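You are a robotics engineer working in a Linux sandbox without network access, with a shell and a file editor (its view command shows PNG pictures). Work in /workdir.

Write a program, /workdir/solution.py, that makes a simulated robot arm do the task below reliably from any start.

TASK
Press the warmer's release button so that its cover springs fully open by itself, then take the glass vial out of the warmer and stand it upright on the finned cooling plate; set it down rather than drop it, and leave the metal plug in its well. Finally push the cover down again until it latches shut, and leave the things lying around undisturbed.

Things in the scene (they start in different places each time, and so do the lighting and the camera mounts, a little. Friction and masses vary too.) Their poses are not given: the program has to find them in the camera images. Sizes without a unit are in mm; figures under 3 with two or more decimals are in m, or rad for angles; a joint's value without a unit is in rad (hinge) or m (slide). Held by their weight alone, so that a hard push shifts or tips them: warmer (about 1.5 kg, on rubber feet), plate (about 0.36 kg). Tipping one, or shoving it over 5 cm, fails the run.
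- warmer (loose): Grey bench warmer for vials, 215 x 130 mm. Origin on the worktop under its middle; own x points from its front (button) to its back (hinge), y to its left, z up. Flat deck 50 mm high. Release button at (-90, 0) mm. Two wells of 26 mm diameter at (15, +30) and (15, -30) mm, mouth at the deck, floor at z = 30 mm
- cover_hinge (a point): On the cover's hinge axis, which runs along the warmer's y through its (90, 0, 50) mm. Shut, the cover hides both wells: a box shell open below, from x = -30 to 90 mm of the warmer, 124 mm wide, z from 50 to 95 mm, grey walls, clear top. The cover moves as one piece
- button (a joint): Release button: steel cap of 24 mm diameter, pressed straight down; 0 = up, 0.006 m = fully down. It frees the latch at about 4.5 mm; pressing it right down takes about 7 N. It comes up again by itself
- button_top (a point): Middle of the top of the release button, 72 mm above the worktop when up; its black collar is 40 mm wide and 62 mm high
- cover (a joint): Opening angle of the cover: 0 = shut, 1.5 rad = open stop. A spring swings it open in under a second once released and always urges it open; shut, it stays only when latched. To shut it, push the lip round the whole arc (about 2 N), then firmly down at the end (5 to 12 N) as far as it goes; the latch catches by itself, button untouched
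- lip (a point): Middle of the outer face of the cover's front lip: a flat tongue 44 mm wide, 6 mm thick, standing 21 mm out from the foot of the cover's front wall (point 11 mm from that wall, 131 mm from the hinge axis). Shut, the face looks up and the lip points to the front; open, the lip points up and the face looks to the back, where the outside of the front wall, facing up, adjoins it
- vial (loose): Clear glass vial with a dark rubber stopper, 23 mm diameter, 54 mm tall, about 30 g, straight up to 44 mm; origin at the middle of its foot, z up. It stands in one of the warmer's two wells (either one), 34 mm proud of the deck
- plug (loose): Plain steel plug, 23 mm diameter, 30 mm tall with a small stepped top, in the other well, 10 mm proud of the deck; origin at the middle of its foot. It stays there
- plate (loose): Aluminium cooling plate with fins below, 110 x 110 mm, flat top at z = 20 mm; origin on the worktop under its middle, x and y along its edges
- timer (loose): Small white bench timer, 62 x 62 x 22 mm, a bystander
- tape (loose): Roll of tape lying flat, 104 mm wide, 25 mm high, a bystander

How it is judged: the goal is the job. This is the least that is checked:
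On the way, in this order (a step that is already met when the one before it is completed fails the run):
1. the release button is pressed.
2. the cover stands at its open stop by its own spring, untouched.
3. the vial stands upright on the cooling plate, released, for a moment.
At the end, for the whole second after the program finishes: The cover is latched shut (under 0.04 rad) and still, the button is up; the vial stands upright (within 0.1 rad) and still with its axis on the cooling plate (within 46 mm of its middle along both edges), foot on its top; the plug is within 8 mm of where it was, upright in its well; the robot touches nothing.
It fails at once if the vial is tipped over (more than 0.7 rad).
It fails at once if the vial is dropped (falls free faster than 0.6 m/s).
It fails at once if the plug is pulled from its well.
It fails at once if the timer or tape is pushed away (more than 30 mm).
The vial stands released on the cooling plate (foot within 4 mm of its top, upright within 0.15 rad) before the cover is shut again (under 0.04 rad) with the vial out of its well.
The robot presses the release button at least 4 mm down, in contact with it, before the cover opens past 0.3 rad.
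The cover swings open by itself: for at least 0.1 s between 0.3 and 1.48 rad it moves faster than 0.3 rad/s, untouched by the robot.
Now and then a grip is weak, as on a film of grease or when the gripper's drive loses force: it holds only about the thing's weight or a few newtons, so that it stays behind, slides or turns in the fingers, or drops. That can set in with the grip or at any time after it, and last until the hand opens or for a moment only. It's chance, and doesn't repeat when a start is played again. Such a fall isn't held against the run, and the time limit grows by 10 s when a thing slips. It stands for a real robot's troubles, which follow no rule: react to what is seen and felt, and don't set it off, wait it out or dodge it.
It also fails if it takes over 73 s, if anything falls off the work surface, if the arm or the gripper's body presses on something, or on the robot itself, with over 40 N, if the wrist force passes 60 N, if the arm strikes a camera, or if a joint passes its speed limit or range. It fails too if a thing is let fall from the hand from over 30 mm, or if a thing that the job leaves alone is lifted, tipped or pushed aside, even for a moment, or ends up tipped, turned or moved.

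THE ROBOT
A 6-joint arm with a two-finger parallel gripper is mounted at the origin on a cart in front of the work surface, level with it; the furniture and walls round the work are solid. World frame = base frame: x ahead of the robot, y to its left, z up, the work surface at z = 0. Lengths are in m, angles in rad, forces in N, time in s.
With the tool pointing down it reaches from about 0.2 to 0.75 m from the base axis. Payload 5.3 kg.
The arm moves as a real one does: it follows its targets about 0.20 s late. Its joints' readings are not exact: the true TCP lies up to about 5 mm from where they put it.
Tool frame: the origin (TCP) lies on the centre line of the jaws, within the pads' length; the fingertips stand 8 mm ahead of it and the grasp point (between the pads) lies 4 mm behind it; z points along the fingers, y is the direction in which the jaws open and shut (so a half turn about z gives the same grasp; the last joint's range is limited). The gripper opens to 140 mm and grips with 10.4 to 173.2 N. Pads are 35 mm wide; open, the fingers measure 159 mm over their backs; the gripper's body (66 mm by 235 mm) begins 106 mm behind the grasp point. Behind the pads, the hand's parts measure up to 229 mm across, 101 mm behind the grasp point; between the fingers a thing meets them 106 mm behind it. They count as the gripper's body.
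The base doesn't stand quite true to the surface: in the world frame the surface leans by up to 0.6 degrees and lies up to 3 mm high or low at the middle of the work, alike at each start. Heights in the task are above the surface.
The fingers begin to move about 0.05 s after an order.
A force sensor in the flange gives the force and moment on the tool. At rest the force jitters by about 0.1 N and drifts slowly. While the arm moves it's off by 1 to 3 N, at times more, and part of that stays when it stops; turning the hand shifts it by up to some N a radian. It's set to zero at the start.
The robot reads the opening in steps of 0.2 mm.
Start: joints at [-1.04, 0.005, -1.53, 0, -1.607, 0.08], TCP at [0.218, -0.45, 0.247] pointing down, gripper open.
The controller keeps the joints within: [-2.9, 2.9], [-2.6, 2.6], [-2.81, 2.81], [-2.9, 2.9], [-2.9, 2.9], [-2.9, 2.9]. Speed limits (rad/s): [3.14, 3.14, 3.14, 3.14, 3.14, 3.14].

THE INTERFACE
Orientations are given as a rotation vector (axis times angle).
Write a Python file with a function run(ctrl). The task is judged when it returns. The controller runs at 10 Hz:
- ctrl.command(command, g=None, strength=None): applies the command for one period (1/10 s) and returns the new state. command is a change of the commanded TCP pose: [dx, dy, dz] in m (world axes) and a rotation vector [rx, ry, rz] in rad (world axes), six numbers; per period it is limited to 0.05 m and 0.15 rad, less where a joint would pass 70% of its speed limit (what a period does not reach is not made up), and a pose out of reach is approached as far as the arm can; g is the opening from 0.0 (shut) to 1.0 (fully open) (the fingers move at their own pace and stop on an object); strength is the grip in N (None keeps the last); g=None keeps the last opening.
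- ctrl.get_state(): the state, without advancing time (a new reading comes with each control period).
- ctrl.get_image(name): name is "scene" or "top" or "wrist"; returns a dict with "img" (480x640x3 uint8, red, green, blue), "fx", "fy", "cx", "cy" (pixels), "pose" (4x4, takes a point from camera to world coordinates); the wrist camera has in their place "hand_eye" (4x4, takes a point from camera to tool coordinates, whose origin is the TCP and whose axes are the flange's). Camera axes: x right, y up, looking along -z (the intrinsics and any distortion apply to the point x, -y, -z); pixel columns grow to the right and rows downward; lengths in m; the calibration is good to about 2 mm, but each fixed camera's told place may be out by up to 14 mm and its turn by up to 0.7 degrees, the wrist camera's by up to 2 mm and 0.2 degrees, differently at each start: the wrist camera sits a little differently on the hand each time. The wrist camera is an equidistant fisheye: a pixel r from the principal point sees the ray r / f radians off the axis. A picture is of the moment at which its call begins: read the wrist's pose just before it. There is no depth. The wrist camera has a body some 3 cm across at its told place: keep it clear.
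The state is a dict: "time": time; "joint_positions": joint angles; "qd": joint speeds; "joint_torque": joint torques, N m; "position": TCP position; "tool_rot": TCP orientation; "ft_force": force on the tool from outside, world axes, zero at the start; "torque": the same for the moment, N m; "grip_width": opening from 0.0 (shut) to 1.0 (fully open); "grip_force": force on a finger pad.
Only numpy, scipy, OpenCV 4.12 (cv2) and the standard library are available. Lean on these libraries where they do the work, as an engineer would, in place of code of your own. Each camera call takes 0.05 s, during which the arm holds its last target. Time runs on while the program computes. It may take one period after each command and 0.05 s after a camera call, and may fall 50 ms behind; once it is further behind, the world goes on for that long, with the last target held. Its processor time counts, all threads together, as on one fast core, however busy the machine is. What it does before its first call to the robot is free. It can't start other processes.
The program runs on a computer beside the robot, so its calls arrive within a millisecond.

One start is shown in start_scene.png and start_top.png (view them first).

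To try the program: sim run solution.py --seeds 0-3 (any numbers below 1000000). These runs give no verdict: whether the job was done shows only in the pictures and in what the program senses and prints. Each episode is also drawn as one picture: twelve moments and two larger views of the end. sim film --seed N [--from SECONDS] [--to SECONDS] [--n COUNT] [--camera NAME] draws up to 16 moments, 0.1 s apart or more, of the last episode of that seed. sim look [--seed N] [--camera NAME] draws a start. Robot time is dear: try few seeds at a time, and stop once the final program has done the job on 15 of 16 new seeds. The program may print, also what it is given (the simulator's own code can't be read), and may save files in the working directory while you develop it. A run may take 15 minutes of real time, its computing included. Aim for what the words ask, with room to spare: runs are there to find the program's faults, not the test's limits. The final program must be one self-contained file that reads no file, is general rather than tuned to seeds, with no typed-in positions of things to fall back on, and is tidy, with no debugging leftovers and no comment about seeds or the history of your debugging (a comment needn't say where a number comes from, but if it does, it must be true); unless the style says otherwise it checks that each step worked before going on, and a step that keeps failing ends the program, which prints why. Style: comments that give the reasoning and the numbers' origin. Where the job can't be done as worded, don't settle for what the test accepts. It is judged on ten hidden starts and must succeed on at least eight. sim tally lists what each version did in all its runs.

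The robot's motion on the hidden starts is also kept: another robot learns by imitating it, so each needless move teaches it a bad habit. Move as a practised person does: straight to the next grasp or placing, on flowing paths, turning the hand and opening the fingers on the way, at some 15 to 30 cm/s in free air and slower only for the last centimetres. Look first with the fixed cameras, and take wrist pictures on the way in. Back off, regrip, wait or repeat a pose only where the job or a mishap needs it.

View /workdir/start_scene.png

View /workdir/start_top.png

```bash
cd /workdir; ls -la; sim --help; nproc; python3 -c "import cv2,scipy,numpy;print(cv2.__version__,scipy.__version__,numpy.__version__)"; python3 -c "import matplotlib"
```

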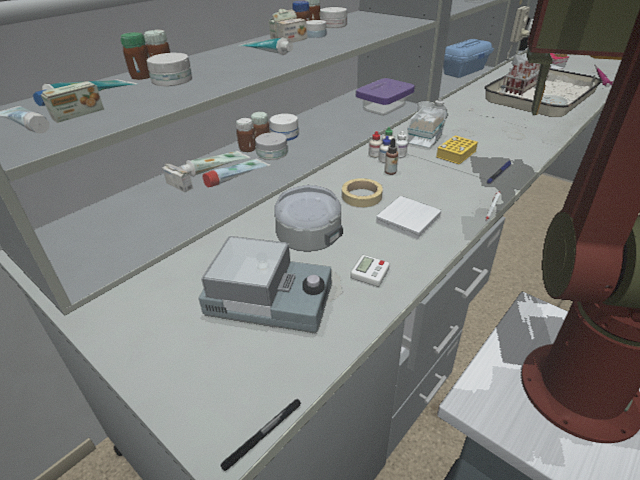

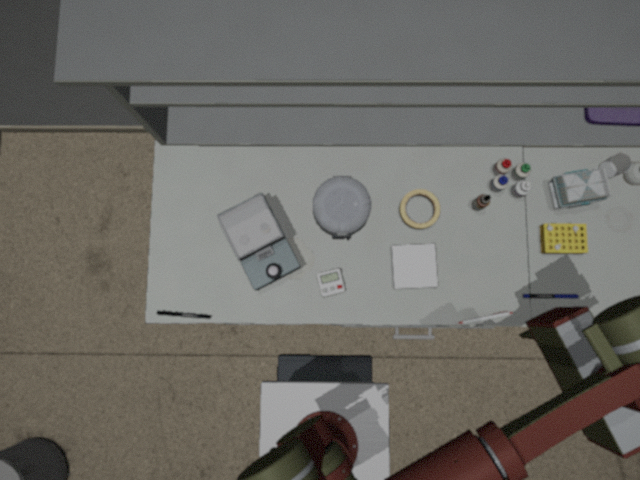

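```text
total 1008
drwxr-xr-x  3 agent agent   4096 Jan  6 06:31 .
drwxr-xr-x 23 root  root    4096 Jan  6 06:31 ..
drwxr-xr-x  2 agent agent   4096 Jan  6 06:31 pics
-rw-r--r--  1 agent agent 531959 Jan  1  1970 start_scene.png
-rw-r--r--  1 agent agent 486860 Jan  1  1970 start_top.png
usage: sim [-h] {run,look,film,tally} ...

positional arguments:
  {run,look,film,tally}

options:
  -h, --help            show this help message and exit
4
4.12.0 1.16.1 2.3.5
Traceback (most recent call last):
  File "<string>", line 1, in <module>
    import matplotlib
ModuleNotFoundError: No module named 'matplotlib'
```

```bash
cd /workdir; ls pics; for c in run look film tally; do sim $c --help; done; sim tally
```

```bash
cd /workdir; for s in 1 2 3 4 5 6; do sim look --seed $s; done; ls pics
```

```text
usage: sim run [-h] [--seeds SEEDS] [--film] program

positional arguments:
  program

options:
  -h, --help     show this help message and exit
  --seeds SEEDS
  --film
usage: sim look [-h] [--seed SEED] [--camera CAMERA]

options:
  -h, --help       show this help message and exit
  --seed SEED
  --camera CAMERA
usage: sim film [-h] [--seed SEED] [--from START] [--to STOP] [--n N]
                [--camera CAMERA]

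options:
  -h, --help       show this help message and exit
  --seed SEED
  --from START
  --to STOP
  --n N
  --camera CAMERA
usage: sim tally [-h] [program]

positional arguments:
  program

options:
  -h, --help  show this help message and exit
no runs yet
```

```text
picture: /workdir/pics/look_1.png
picture: /workdir/pics/look_2.png
picture: /workdir/pics/look_3.png
picture: /workdir/pics/look_4.png
picture: /workdir/pics/look_5.png
picture: /workdir/pics/look_6.png
look_1.png
look_2.png
look_3.png
look_4.png
look_5.png
look_6.png
```

View /workdir/pics/look_1.png

```bash
cd /workdir; python3 -c "
import cv2;print(cv2.imread('pics/look_1.png').shape)"; sim look --seed 1 --camera wrist;  sim look --seed 1 --camera top; ls pics
```

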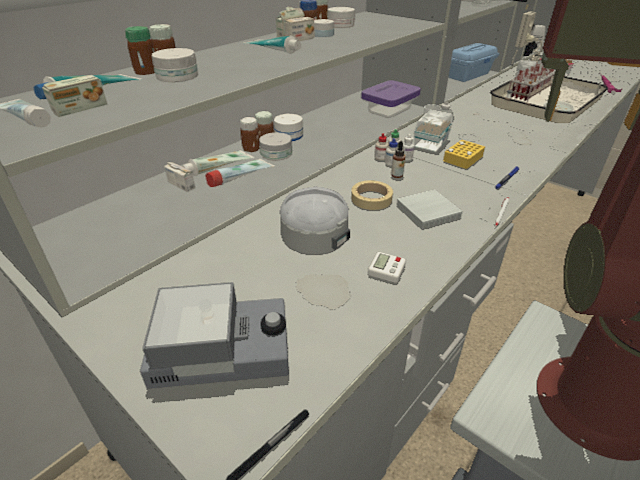

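```text
(480, 640, 3)
picture: /workdir/pics/look_7.png
picture: /workdir/pics/look_8.png
look_1.png
look_2.png
look_3.png
look_4.png
look_5.png
look_6.png
look_7.png
look_8.png
```

```bash
cd /workdir; for s in 2 3 4 5 6 7 8 9 10 11 12; do sim look --seed $s --camera top; done >/dev/null; python3 -c "
import cv2,numpy as np
I=[cv2.imread(f'pics/look_{i}.png')[110:350,120:540] for i in range(8,20)]
cv2.imwrite('m.png',np.vstack([np.hstack(I[i:i+3]) for i in range(0,12,3)]))
I=[cv2.imread(f'pics/look_{i}.png') for i in [2,3,4,5,6,7]]
cv2.imwrite('m2.png',np.vstack([np.hstack(I[i:i+2]) for i in range(0,6,2)]))
"
```

View /workdir/m.png

View /workdir/m2.png

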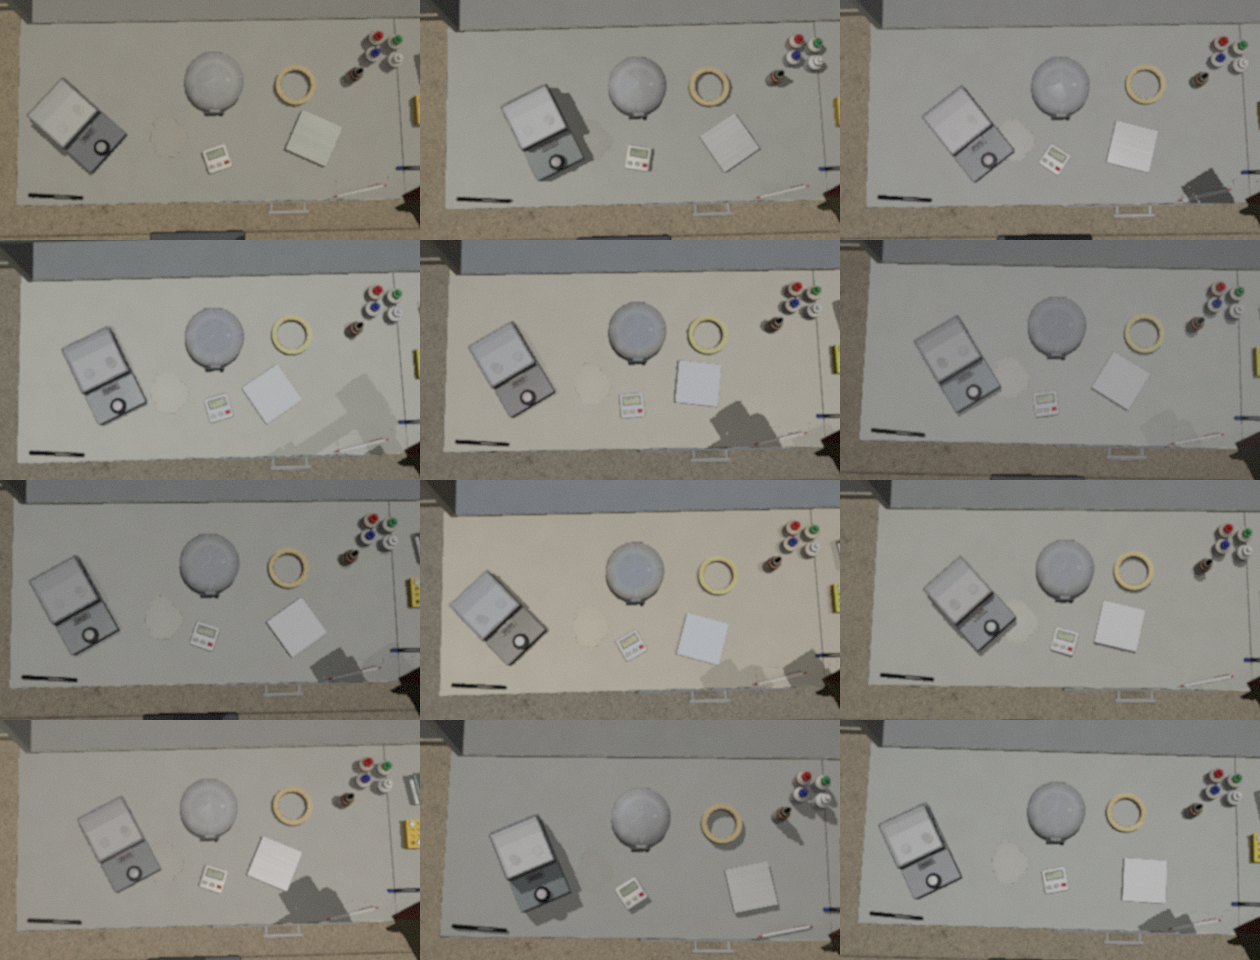

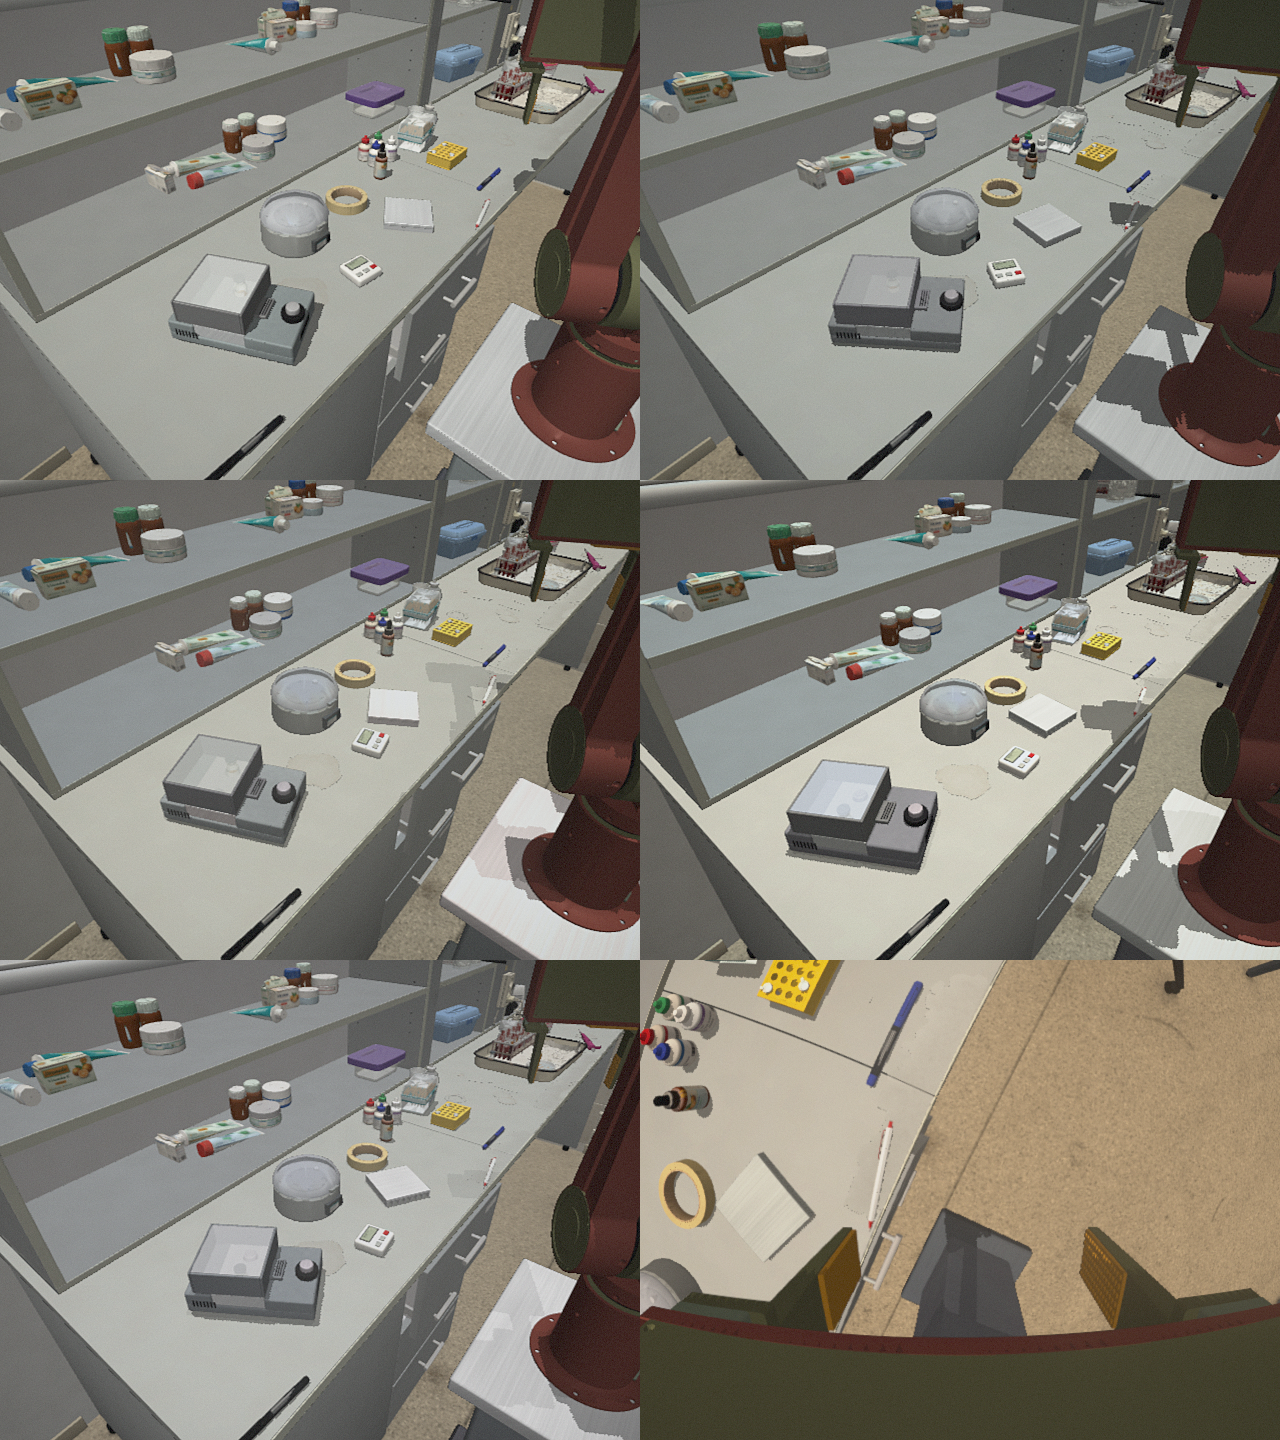

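```bash
cd /workdir; mkdir -p dev data; cat > dev/dump.py <<'E'
import numpy as np, pickle, time, os
def run(ctrl):
    s=ctrl.get_state()
    d={n:ctrl.get_image(n) for n in ("scene","top","wrist")}
    np.set_printoptions(precision=4,suppress=True)
    k=len([f for f in os.listdir('/workdir/data') if f.startswith('start')])
    if k==0:
        print(s)
        for n in d: print(n,{a:b for a,b in d[n].items() if a!='img'})
    d['s']=s
    pickle.dump(d,open(f'/workdir/data/start_{int(time.time()*1000)}.pk','wb'))
E
sim run dev/dump.py --seeds 1; ls data pics
```

```text
seed 1: ran (1.45 s)
  peaks (forces smoothed over 0.04 s; joint_speed as a share of its limit): {'wrist_N': 0.04, 'joint_speed': 0.0}
  printed:
    {'time': 0.0, 'joint_positions': array([-1.0398,  0.0056, -1.5302,  0.0002, -1.6067,  0.0802]), 'qd': array([-0.0003,  0.0004, -0.0021, -0.0002,  0.0021,  0.0018]), 'joint_torque': array([  0.2761, -32.4456,  28.4216,  -1.612 ,   0.0732,   0.0394]), 'position': array([ 0.2178, -0.4498,  0.246 ]), 'tool_rot': array([-2.6612,  1.6685,  0.0012]), 'ft_force': array([0., 0., 0.]), 'torque': array([0.0107, 0.0071, 0.004 ]), 'grip_force': 0.0, 'grip_width': 1.0000285103349964}
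    scene {'fx': 442.75824279796626, 'fy': 442.75824279796626, 'cx': 318.901559350756, 'cy': 238.76656375746643, 'pose': array([[-0.752 ,  0.3975, -0.5259,  0.069 ],
           [-0.6592, -0.4533,  0.6   ,  0.5478],
           [ 0.0001,  0.7978,  0.6029,  0.5801],
           [ 0.    ,  0.    ,  0.    ,  1.    ]])}
    top {'fx': 540.3519245593435, 'fy': 540.3519245593435, 'cx': 315.12682307528144, 'cy': 236.15375399454203, 'pose': array([[-0.0189,  0.9941, -0.1064,  0.329 ],
           [-0.9998, -0.0185,  0.0048,  0.031 ],
           [ 0.0028,  0.1065,  0.9943,  1.37  ],
           [ 0.    ,  0.    ,  0.    ,  1.    ]])}
    wrist {'fx': 371.64829954431775, 'fy': 371.64829954431775, 'cx': 321.230990241867, 'cy': 241.12883190800775, 'hand_eye': array([[-0.0002,  0.9581,  0.2863,  0.0958],
           [ 1.    ,  0.0003, -0.0002, -0.0069],
           [-0.0003,  0.2863, -0.9581, -0.1998],
           [ 0.    ,  0.    ,  0.    ,  1.    ]])}
1 run
data:
start_1799217331960.pk

pics:
look_1.png
look_10.png
look_11.png
look_12.png
look_13.png
look_14.png
look_15.png
look_16.png
look_17.png
look_18.png
look_19.png
look_2.png
look_3.png
look_4.png
look_5.png
look_6.png
look_7.png
look_8.png
look_9.png
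```

```bash
cd /workdir; cat > dev/v.py <<'E'
import pickle,glob,cv2,numpy as np
d=pickle.load(open(glob.glob('data/start*')[0],'rb'))
for n in ('scene','top','wrist'): cv2.imwrite(f'data/{n}1.png',d[n]['img'][...,::-1])
a=cv2.resize(d['scene']['img'][260:410,130:310,::-1],None,fx=4,fy=4,interpolation=cv2.INTER_CUBIC)
b=cv2.resize(d['top']['img'][160:310,130:280,::-1],None,fx=4,fy=4,interpolation=cv2.INTER_CUBIC)
c=cv2.resize(d['scene']['img'][0:150,490:640,::-1],None,fx=4,fy=4,interpolation=cv2.INTER_CUBIC)
e=cv2.resize(d['scene']['img'][130:280,300:480,::-1],None,fx=4,fy=4,interpolation=cv2.INTER_CUBIC)
cv2.imwrite('m.png',np.vstack([np.hstack([a,b]),np.hstack([e,c])]))
E
python3 dev/v.py
```

View /workdir/m.png

View /workdir/data/top1.png

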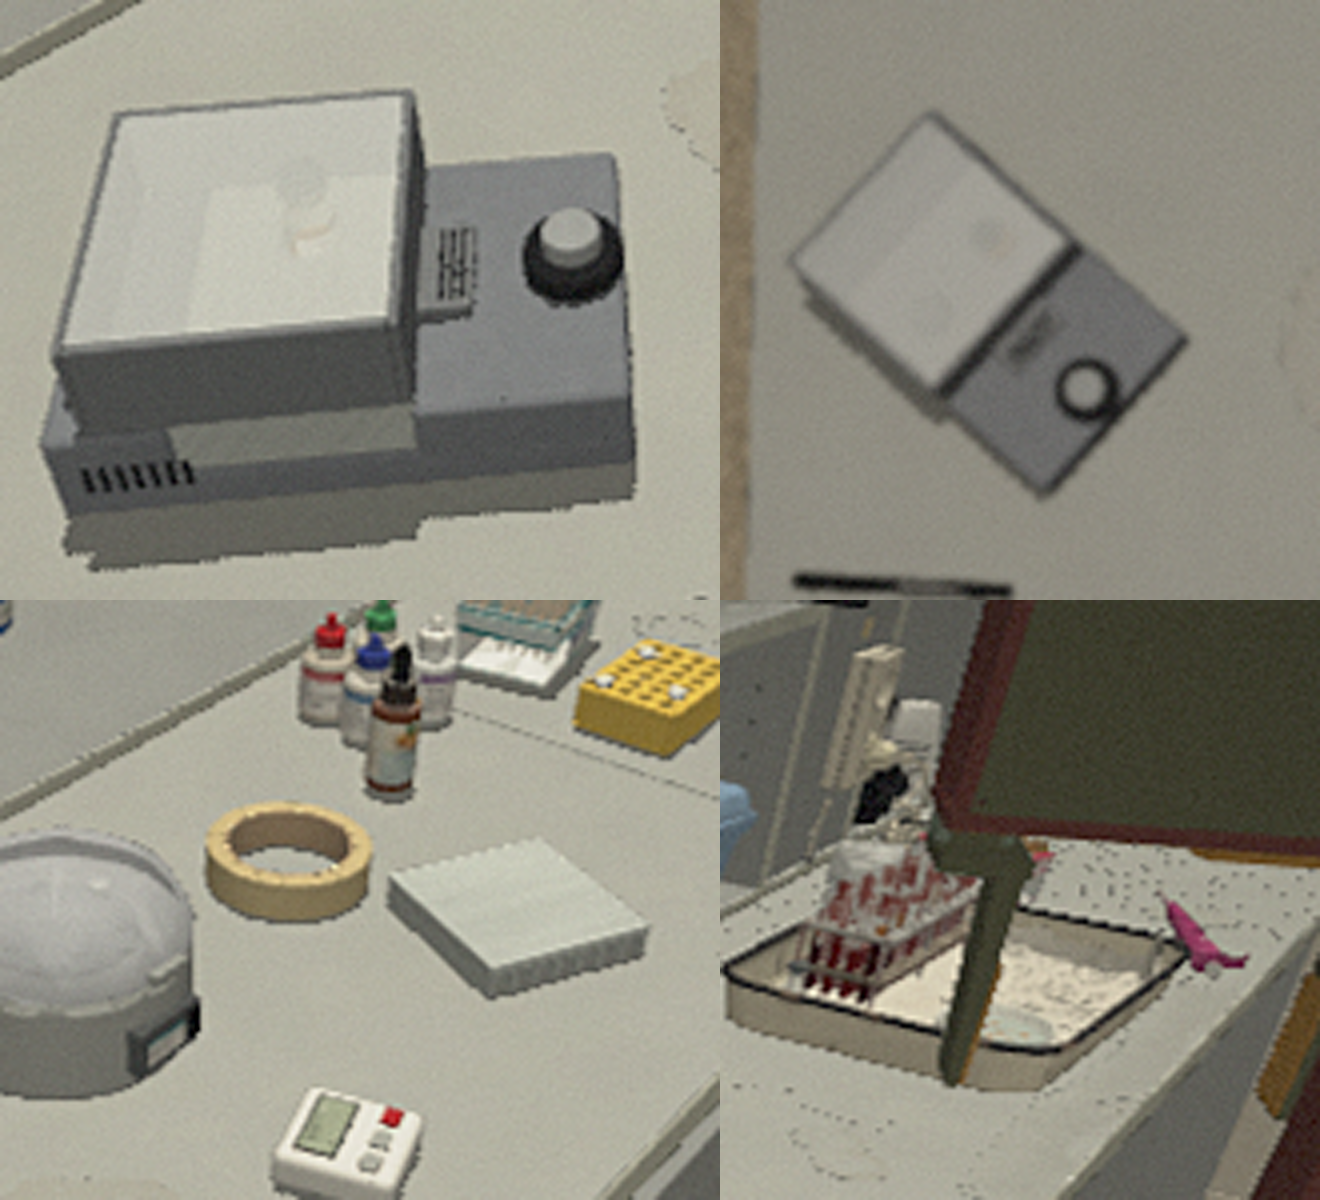

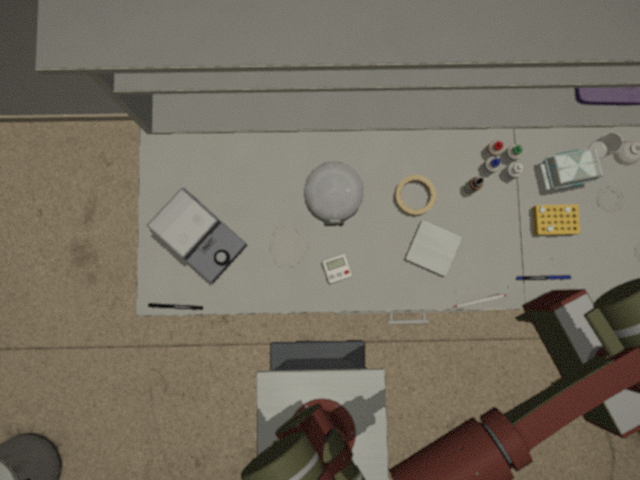

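```bash
cd /workdir; cat > dev/v.py <<'E'
import pickle,glob,cv2,numpy as np
np.set_printoptions(precision=3,suppress=True)
d=pickle.load(open(glob.glob('data/start*')[0],'rb'))
def ray(n,u,v):
    c=d[n];r=c['pose'][:3,:3]@np.array([(u-c['cx'])/c['fx'],-(v-c['cy'])/c['fy'],-1]);return c['pose'][:3,3],r/np.linalg.norm(r)
def at(n,u,v,z):
    o,r=ray(n,u,v);return o+r*(z-o[2])/r[2]
def tri(a,b):
    o,r=ray('top',*a);p,s=ray('scene',*b);t=np.linalg.lstsq(np.c_[r,-s],p-o,rcond=None)[0];return o+r*t[0],p+s*t[1]
print('button',tri((222,257),(273,318)))
print('corner',at('top',184,188,.095),'shelf',at('top',152,131,0.02),at('scene',66,312,0.02),at('top',500,126,0.02))
print('bench',at('top',138,313,0))
print('centri',tri((334,191),(315,208)),at('top',334,222,.04))
print('plate',at('top',433,248,.02),'tape',at('top',415,195,.02),'timer',at('top',337,268,.02))
print('shelf2',tri((113,92),(8,168)))
for z in (.2,.3,.4,.5,.6,.7): print(z,at('top',113,92,z),at('top',38,70,z),at('scene',8,168,z))
print('bottle',tri((479,180),(400,143)))
E
python3 dev/v.py
```

```text
button (array([0.421, 0.247, 0.085]), array([0.423, 0.249, 0.085]))
corner [0.587 0.337 0.095] shelf [0.752 0.438 0.02 ] [0.747 0.435 0.02 ] [ 0.749 -0.456  0.02 ]
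bench [0.29  0.472 0.   ]
centri (array([ 0.576, -0.023,  0.082]), array([ 0.578, -0.021,  0.082])) [ 0.506 -0.023  0.04 ]
plate [ 0.438 -0.271  0.02 ] tape [ 0.574 -0.231  0.02 ] timer [ 0.392 -0.029  0.02 ]
shelf2 (array([0.748, 0.434, 0.3  ]), array([0.743, 0.421, 0.293]))
0.2 [0.787 0.472 0.2  ] [0.841 0.641 0.2  ] [0.962 0.38  0.2  ]
0.3 [0.748 0.434 0.3  ] [0.798 0.589 0.3  ] [0.727 0.424 0.3  ]
0.4 [0.709 0.396 0.4  ] [0.754 0.537 0.4  ] [0.492 0.468 0.4  ]
0.5 [0.67  0.359 0.5  ] [0.71  0.485 0.5  ] [0.257 0.513 0.5  ]
0.6 [0.631 0.321 0.6  ] [0.666 0.433 0.6  ] [0.022 0.557 0.6  ]
0.7 [0.591 0.283 0.7  ] [0.622 0.38  0.7  ] [-0.213  0.601  0.7  ]
bottle (array([ 0.593, -0.37 ,  0.099]), array([ 0.599, -0.367,  0.099]))
```

```bash
cd /workdir; mkdir -p looks; for s in $(seq 0 59); do p=$(sim look --seed $s --camera top | awk '{print $2}'); mv $p looks/top_$s.png; done; rm pics/look_*; ls looks | wc -l
cat > dev/top.py <<'E'
import pickle,glob,cv2,numpy as np,time
from scipy.spatial.transform import Rotation as Rot
class View:
    def __init__(s,shot):
        s.img=shot['img'];s.f=np.array([shot['fx'],shot['fy']]);s.c=np.array([shot['cx'],shot['cy']]);s.R=shot['pose'][:3,:3];s.o=shot['pose'][:3,3]
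    def project(s,P):
        p=(P-s.o)@s.R*[1,-1,-1]
        return p[...,:2]/p[...,2:]*s.f+s.c
    def plan(s,centre,z,half,step):
        x,y=[c+step*np.arange(-round(h/step),round(h/step)+1) for c,h in zip(centre,half)]
        G=np.stack(np.broadcast_arrays(x[:,None],y[None],z),-1)
        return cv2.remap(s.img,s.project(G).astype(np.float32),None,cv2.INTER_LINEAR,borderMode=cv2.BORDER_REPLICATE).astype(np.float32),G
def edge_field(img,sigma,k):
    im=cv2.GaussianBlur(np.log(img.astype(np.float32)+10),(0,0),sigma)
    gx=cv2.Sobel(im,-1,1,0,scale=1/8);gy=cv2.Sobel(im,-1,0,1,scale=1/8)
    m=lambda a:cv2.transform(a,np.ones((1,3))/3)
    xx,yy,xy=m(gx*gx),m(gy*gy),m(gx*gy)
    n=xx+yy+k*k
    return (xx-yy)/n,2*xy/n
def find_plate(v,centre,half,step,avoid=None):
    img,G=v.plan(centre,.02,half,step)
    a,b=edge_field(img,.8,.006)
    h=.055/step;n=int(h*1.42)+2
    best=np.full(a.shape,-9.,np.float32);by=np.zeros(a.shape)
    for yaw in np.arange(0,np.pi/2,np.pi/48):
        f=-(a*np.float32(np.cos(-2*yaw))*1+b*np.float32(np.sin(-2*yaw)))
        sides=[]
        for q in range(4):
            t=yaw+q*np.pi/2;nn=np.array([np.cos(t),np.sin(t)]);tt=np.array([-nn[1],nn[0]])
            K=np.zeros((2*n+1,)*2,np.float32)
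            p=np.rint(n+h*nn+np.linspace(-.9,.9,14)[:,None]*h*tt).astype(int)
            s=np.zeros_like(f);fp=np.pad(f,n)
            for i,j in p: s+=fp[i:i+f.shape[0],j:j+f.shape[1]]
            sides.append(s/14*(-1)**q)
        sc=(np.mean(sides,0)+np.min(sides,0))/2
        by[sc>best]=yaw;best=np.maximum(best,sc)
    if avoid is not None: best[np.linalg.norm(G[...,:2]-avoid,axis=-1)<.13]=-1
    i=np.unravel_index(best.argmax(),best.shape)
    second=best[np.linalg.norm(G-G[i],axis=-1)>.03].max()
    return G[i],by[i],best[i],second
def ring(v,centre,half,step):
    img,G=v.plan(centre,.066,half,step)
    g=np.log(img.mean(-1)+10)
    n=int(.026/step);r=np.hypot(*np.mgrid[-n:n+1,-n:n+1])*step
    T=np.where((r>.0125)&(r<.0195),-1,0.).astype(np.float32);T/=-T.sum()
    A=T+(r<.010)/(r<.010).sum();m=(r>.021)&(r<.026);B=T+m/m.sum()
    sc=np.minimum(cv2.filter2D(g,-1,A),cv2.filter2D(g,-1,B))
    i=np.unravel_index(sc.argmax(),sc.shape)
    return G[i],sc[i],sc[np.linalg.norm(G-G[i],axis=-1)>.03].max()
def seg(a,b,n=12):
    a,b=np.array(a)/1e3,np.array(b)/1e3;t=np.linspace(.08,.92,n)[:,None]
    return np.c_[a+t*(b-a),np.tile((b-a)/np.linalg.norm(b-a),(n,1))]
M=np.vstack([seg((-107.5,-65,50),(-107.5,65,50))]+[seg((-107.5,y,50),(-30,y,50)) for y in(-65,65)]+[seg((-30,y,95),(90,y,95)) for y in(-62,62)]+[seg((x,-62,95),(x,62,95)) for x in(-30,90)])
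def yawfind(v,b):
    a,bb=edge_field(v.img,.9,.012);res=[]
    for yaw in np.arange(-np.pi,np.pi,.02):
        R=Rot.from_rotvec([0,0,yaw]).as_matrix();o=np.r_[b[:2],0]+R@[.09,0,0]
        P=M[:,:3]@R.T+o;u=v.project(P);t=v.project(P+M[:,3:]@R.T*1e-3)-u;an=2*np.arctan2(t[:,1],t[:,0])
        i=np.rint(u).astype(int).clip(0,[639,479])
        res.append((-(a[i[:,1],i[:,0]]*np.cos(an)+bb[i[:,1],i[:,0]]*np.sin(an)).mean(),yaw,o))
    r=max(res,key=lambda r:r[0]);return r,max(q[0] for q in res if abs(q[1]-r[1])>.3)
if __name__=='__main__':
  np.set_printoptions(precision=3,suppress=True)
  d=pickle.load(open(glob.glob('data/start*')[0],'rb'))
  for s in range(60):
    sh=dict(d['top']);sh['img']=cv2.imread(f'looks/top_{s}.png')[...,::-1].copy();v=View(sh)
    t=time.time();b,s1,s2=ring(v,(.5,0),(.25,.55),.002);(sc,yaw,o),sc2=yawfind(v,b);p=find_plate(v,(.5,0),(.25,.55),.0025,o[:2])
    print(s,'ring %.2f %.2f'%(s1,s2),o,'yaw %.0f %.2f %.2f hinge x %.3f'%(np.degrees(yaw),sc,sc2,o[0]+.09*np.cos(yaw)),p[0],'%.0f %.2f %.2f'%(np.degrees(p[1]),p[2],p[3]),'%.2f'%(time.time()-t))
E
python3 dev/top.py
```

```text
60
0 ring 0.51 0.23 [0.466 0.195 0.   ] yaw 24 0.77 0.25 hinge x 0.548 [ 0.37  -0.228  0.02 ] 26 0.93 0.53 0.39
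1 ring 0.54 0.25 [0.485 0.316 0.   ] yaw 46 0.83 0.26 hinge x 0.548 [ 0.44  -0.273  0.02 ] 64 0.93 0.53 0.38
2 ring 0.45 0.22 [0.465 0.208 0.   ] yaw 26 0.85 0.24 hinge x 0.545 [ 0.427 -0.255  0.02 ] 34 0.89 0.57 0.37
3 ring 0.42 0.25 [0.461 0.19  0.   ] yaw 35 0.81 0.28 hinge x 0.535 [ 0.42  -0.217  0.02 ] 75 0.95 0.52 0.40
4 ring 0.53 0.44 [0.457 0.25  0.   ] yaw 25 0.85 0.25 hinge x 0.539 [ 0.402 -0.168  0.02 ] 34 0.85 0.48 0.45
5 ring 0.44 0.32 [0.475 0.284 0.   ] yaw 31 0.85 0.27 hinge x 0.553 [ 0.425 -0.177  0.02 ] 82 0.77 0.52 0.37
6 ring 0.36 0.21 [0.488 0.221 0.   ] yaw 30 0.87 0.27 hinge x 0.566 [ 0.435 -0.19   0.02 ] 56 0.86 0.42 0.38
7 ring 0.48 0.28 [0.482 0.325 0.   ] yaw 30 0.76 0.30 hinge x 0.560 [ 0.417 -0.23   0.02 ] 34 0.95 0.53 0.39
8 ring 0.36 0.27 [0.453 0.318 0.   ] yaw 43 0.82 0.21 hinge x 0.519 [ 0.39  -0.193  0.02 ] 75 0.90 0.51 0.38
9 ring 0.43 0.24 [0.489 0.19  0.   ] yaw 40 0.82 0.23 hinge x 0.558 [ 0.422 -0.188  0.02 ] 75 0.92 0.53 0.39
10 ring 0.41 0.23 [0.487 0.214 0.   ] yaw 26 0.87 0.24 hinge x 0.567 [ 0.427 -0.175  0.02 ] 68 0.91 0.52 0.38
11 ring 0.47 0.28 [0.439 0.239 0.   ] yaw 23 0.78 0.34 hinge x 0.522 [ 0.365 -0.312  0.02 ] 11 0.90 0.48 0.40
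12 ring 0.50 0.22 [0.471 0.312 0.   ] yaw 26 0.87 0.30 hinge x 0.551 [ 0.385 -0.247  0.02 ] 86 0.89 0.55 0.37
13 ring 0.34 0.19 [0.495 0.288 0.   ] yaw 31 0.78 0.25 hinge x 0.573 [ 0.422 -0.21   0.02 ] 0 0.96 0.48 0.40
14 ring 0.50 0.24 [0.46  0.222 0.   ] yaw 47 0.84 0.24 hinge x 0.521 [ 0.405 -0.27   0.02 ] 71 0.57 0.53 0.38
15 ring 0.29 0.24 [0.476 0.283 0.   ] yaw 24 0.85 0.32 hinge x 0.558 [ 0.422 -0.335  0.02 ] 82 0.71 0.40 0.39
16 ring 0.48 0.25 [0.478 0.222 0.   ] yaw 32 0.83 0.22 hinge x 0.555 [ 0.422 -0.182  0.02 ] 11 0.85 0.49 0.38
17 ring 0.40 0.21 [0.489 0.189 0.   ] yaw 33 0.80 0.24 hinge x 0.565 [ 0.448 -0.203  0.02 ] 4 0.93 0.49 0.39
18 ring 0.50 0.23 [0.468 0.259 0.   ] yaw 24 0.78 0.30 hinge x 0.550 [ 0.425 -0.188  0.02 ] 15 0.96 0.55 0.38
19 ring 0.38 0.28 [0.461 0.304 0.   ] yaw 25 0.88 0.30 hinge x 0.543 [ 0.412 -0.21   0.02 ] 86 0.95 0.57 0.39
20 ring 0.51 0.23 [0.46  0.248 0.   ] yaw 37 0.74 0.28 hinge x 0.533 [ 0.39  -0.305  0.02 ] 22 0.88 0.48 0.38
21 ring 0.38 0.22 [0.471 0.26  0.   ] yaw 19 0.86 0.29 hinge x 0.556 [ 0.365 -0.173  0.02 ] 68 0.84 0.53 0.38
22 ring 0.49 0.27 [0.449 0.192 0.   ] yaw 40 0.83 0.23 hinge x 0.518 [ 0.37 -0.29  0.02] 79 0.78 0.54 0.37
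23 ring 0.42 0.24 [0.492 0.277 0.   ] yaw 24 0.79 0.28 hinge x 0.574 [ 0.402 -0.253  0.02 ] 0 0.92 0.52 0.37
24 ring 0.42 0.30 [0.475 0.211 0.   ] yaw 33 0.81 0.20 hinge x 0.551 [ 0.393 -0.21   0.02 ] 60 0.68 0.42 0.37
25 ring 0.32 0.15 [0.469 0.175 0.   ] yaw 29 0.72 0.30 hinge x 0.548 [ 0.415 -0.283  0.02 ] 4 0.81 0.52 0.37
26 ring 0.37 0.23 [0.464 0.205 0.   ] yaw 41 0.84 0.24 hinge x 0.532 [ 0.4  -0.29  0.02] 4 0.92 0.58 0.36
27 ring 0.55 0.24 [0.496 0.221 0.   ] yaw 27 0.90 0.27 hinge x 0.576 [ 0.43  -0.258  0.02 ] 15 0.83 0.53 0.37
28 ring 0.39 0.23 [0.479 0.317 0.   ] yaw 23 0.75 0.32 hinge x 0.562 [ 0.388 -0.16   0.02 ] 68 0.94 0.53 0.38
29 ring 0.51 0.25 [0.438 0.239 0.   ] yaw 30 0.88 0.26 hinge x 0.516 [ 0.405 -0.233  0.02 ] 22 0.93 0.56 0.39
30 ring 0.45 0.24 [0.477 0.22  0.   ] yaw 35 0.91 0.26 hinge x 0.551 [ 0.405 -0.253  0.02 ] 4 0.77 0.50 0.39
31 ring 0.35 0.25 [0.487 0.181 0.   ] yaw 33 0.90 0.24 hinge x 0.563 [ 0.393 -0.247  0.02 ] 75 0.92 0.59 0.39
32 ring 0.60 0.34 [0.455 0.257 0.   ] yaw 29 0.86 0.24 hinge x 0.534 [ 0.417 -0.245  0.02 ] 82 0.62 0.45 0.38
33 ring 0.62 0.25 [0.447 0.234 0.   ] yaw 26 0.80 0.24 hinge x 0.527 [ 0.372 -0.34   0.02 ] 19 0.88 0.46 0.40
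34 ring 0.33 0.16 [0.458 0.297 0.   ] yaw 41 0.80 0.20 hinge x 0.526 [ 0.41  -0.193  0.02 ] 30 0.93 0.50 0.38
35 ring 0.35 0.21 [0.462 0.238 0.   ] yaw 47 0.83 0.24 hinge x 0.523 [ 0.39  -0.323  0.02 ] 56 0.94 0.56 0.39
36 ring 0.41 0.21 [0.445 0.211 0.   ] yaw 33 0.85 0.23 hinge x 0.521 [ 0.412 -0.307  0.02 ] 68 0.89 0.49 0.38
37 ring 0.54 0.29 [0.469 0.258 0.   ] yaw 40 0.82 0.21 hinge x 0.538 [ 0.372 -0.217  0.02 ] 71 0.88 0.57 0.40
38 ring 0.43 0.26 [0.454 0.196 0.   ] yaw 39 0.78 0.21 hinge x 0.524 [ 0.395 -0.275  0.02 ] 82 0.84 0.53 0.39
39 ring 0.48 0.31 [0.478 0.234 0.   ] yaw 32 0.81 0.28 hinge x 0.555 [ 0.405 -0.305  0.02 ] 4 0.87 0.51 0.40
40 ring 0.33 0.23 [0.477 0.253 0.   ] yaw 23 0.84 0.26 hinge x 0.560 [ 0.362 -0.34   0.02 ] 68 0.91 0.52 0.39
41 ring 0.35 0.26 [0.467 0.282 0.   ] yaw 43 0.85 0.25 hinge x 0.533 [ 0.378 -0.233  0.02 ] 30 0.94 0.53 0.40
42 ring 0.33 0.19 [0.472 0.236 0.   ] yaw 37 0.76 0.24 hinge x 0.545 [ 0.395 -0.25   0.02 ] 0 0.89 0.50 0.37
43 ring 0.51 0.28 [0.478 0.169 0.   ] yaw 45 0.87 0.24 hinge x 0.542 [ 0.405 -0.263  0.02 ] 79 0.76 0.53 0.40
44 ring 0.51 0.24 [0.455 0.192 0.   ] yaw 46 0.76 0.24 hinge x 0.518 [ 0.427 -0.225  0.02 ] 19 0.91 0.50 0.39
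45 ring 0.46 0.27 [0.459 0.249 0.   ] yaw 42 0.86 0.38 hinge x 0.525 [ 0.395 -0.17   0.02 ] 22 0.92 0.46 0.40
46 ring 0.48 0.26 [0.494 0.164 0.   ] yaw 39 0.80 0.20 hinge x 0.564 [ 0.397 -0.228  0.02 ] 60 0.84 0.49 0.39
47 ring 0.47 0.29 [0.479 0.268 0.   ] yaw 26 0.82 0.28 hinge x 0.559 [ 0.435 -0.247  0.02 ] 79 0.94 0.52 0.40
48 ring 0.46 0.28 [0.45  0.246 0.   ] yaw 39 0.82 0.22 hinge x 0.520 [ 0.39 -0.3   0.02] 11 0.95 0.52 0.38
49 ring 0.37 0.22 [0.466 0.242 0.   ] yaw 37 0.86 0.26 hinge x 0.539 [ 0.402 -0.193  0.02 ] 56 0.94 0.61 0.40
50 ring 0.46 0.21 [0.478 0.282 0.   ] yaw 47 0.85 0.25 hinge x 0.539 [ 0.375 -0.315  0.02 ] 4 0.79 0.54 0.39
51 ring 0.47 0.25 [0.501 0.23  0.   ] yaw 26 0.86 0.24 hinge x 0.581 [ 0.415 -0.242  0.02 ] 68 0.84 0.52 0.30
52 ring 0.49 0.22 [0.471 0.255 0.   ] yaw 23 0.78 0.23 hinge x 0.554 [ 0.385 -0.163  0.02 ] 0 0.94 0.52 0.36
53 ring 0.50 0.33 [0.463 0.252 0.   ] yaw 43 0.84 0.21 hinge x 0.529 [ 0.407 -0.318  0.02 ] 26 0.98 0.50 0.36
54 ring 0.27 0.20 [0.459 0.242 0.   ] yaw 35 0.89 0.26 hinge x 0.533 [ 0.383 -0.193  0.02 ] 22 0.84 0.53 0.36
55 ring 0.44 0.26 [0.48  0.313 0.   ] yaw 30 0.89 0.27 hinge x 0.558 [ 0.402 -0.3    0.02 ] 7 0.88 0.55 0.37
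56 ring 0.48 0.25 [0.469 0.176 0.   ] yaw 40 0.78 0.26 hinge x 0.538 [ 0.385 -0.182  0.02 ] 79 0.90 0.54 0.37
57 ring 0.51 0.26 [0.462 0.213 0.   ] yaw 27 0.82 0.27 hinge x 0.542 [ 0.407 -0.26   0.02 ] 60 0.95 0.58 0.40
58 ring 0.41 0.18 [0.472 0.317 0.   ] yaw 27 0.83 0.29 hinge x 0.552 [ 0.402 -0.26   0.02 ] 30 0.77 0.61 0.39
59 ring 0.43 0.29 [0.453 0.301 0.   ] yaw 33 0.87 0.25 hinge x 0.529 [ 0.395 -0.182  0.02 ] 71 0.84 0.51 0.38
```

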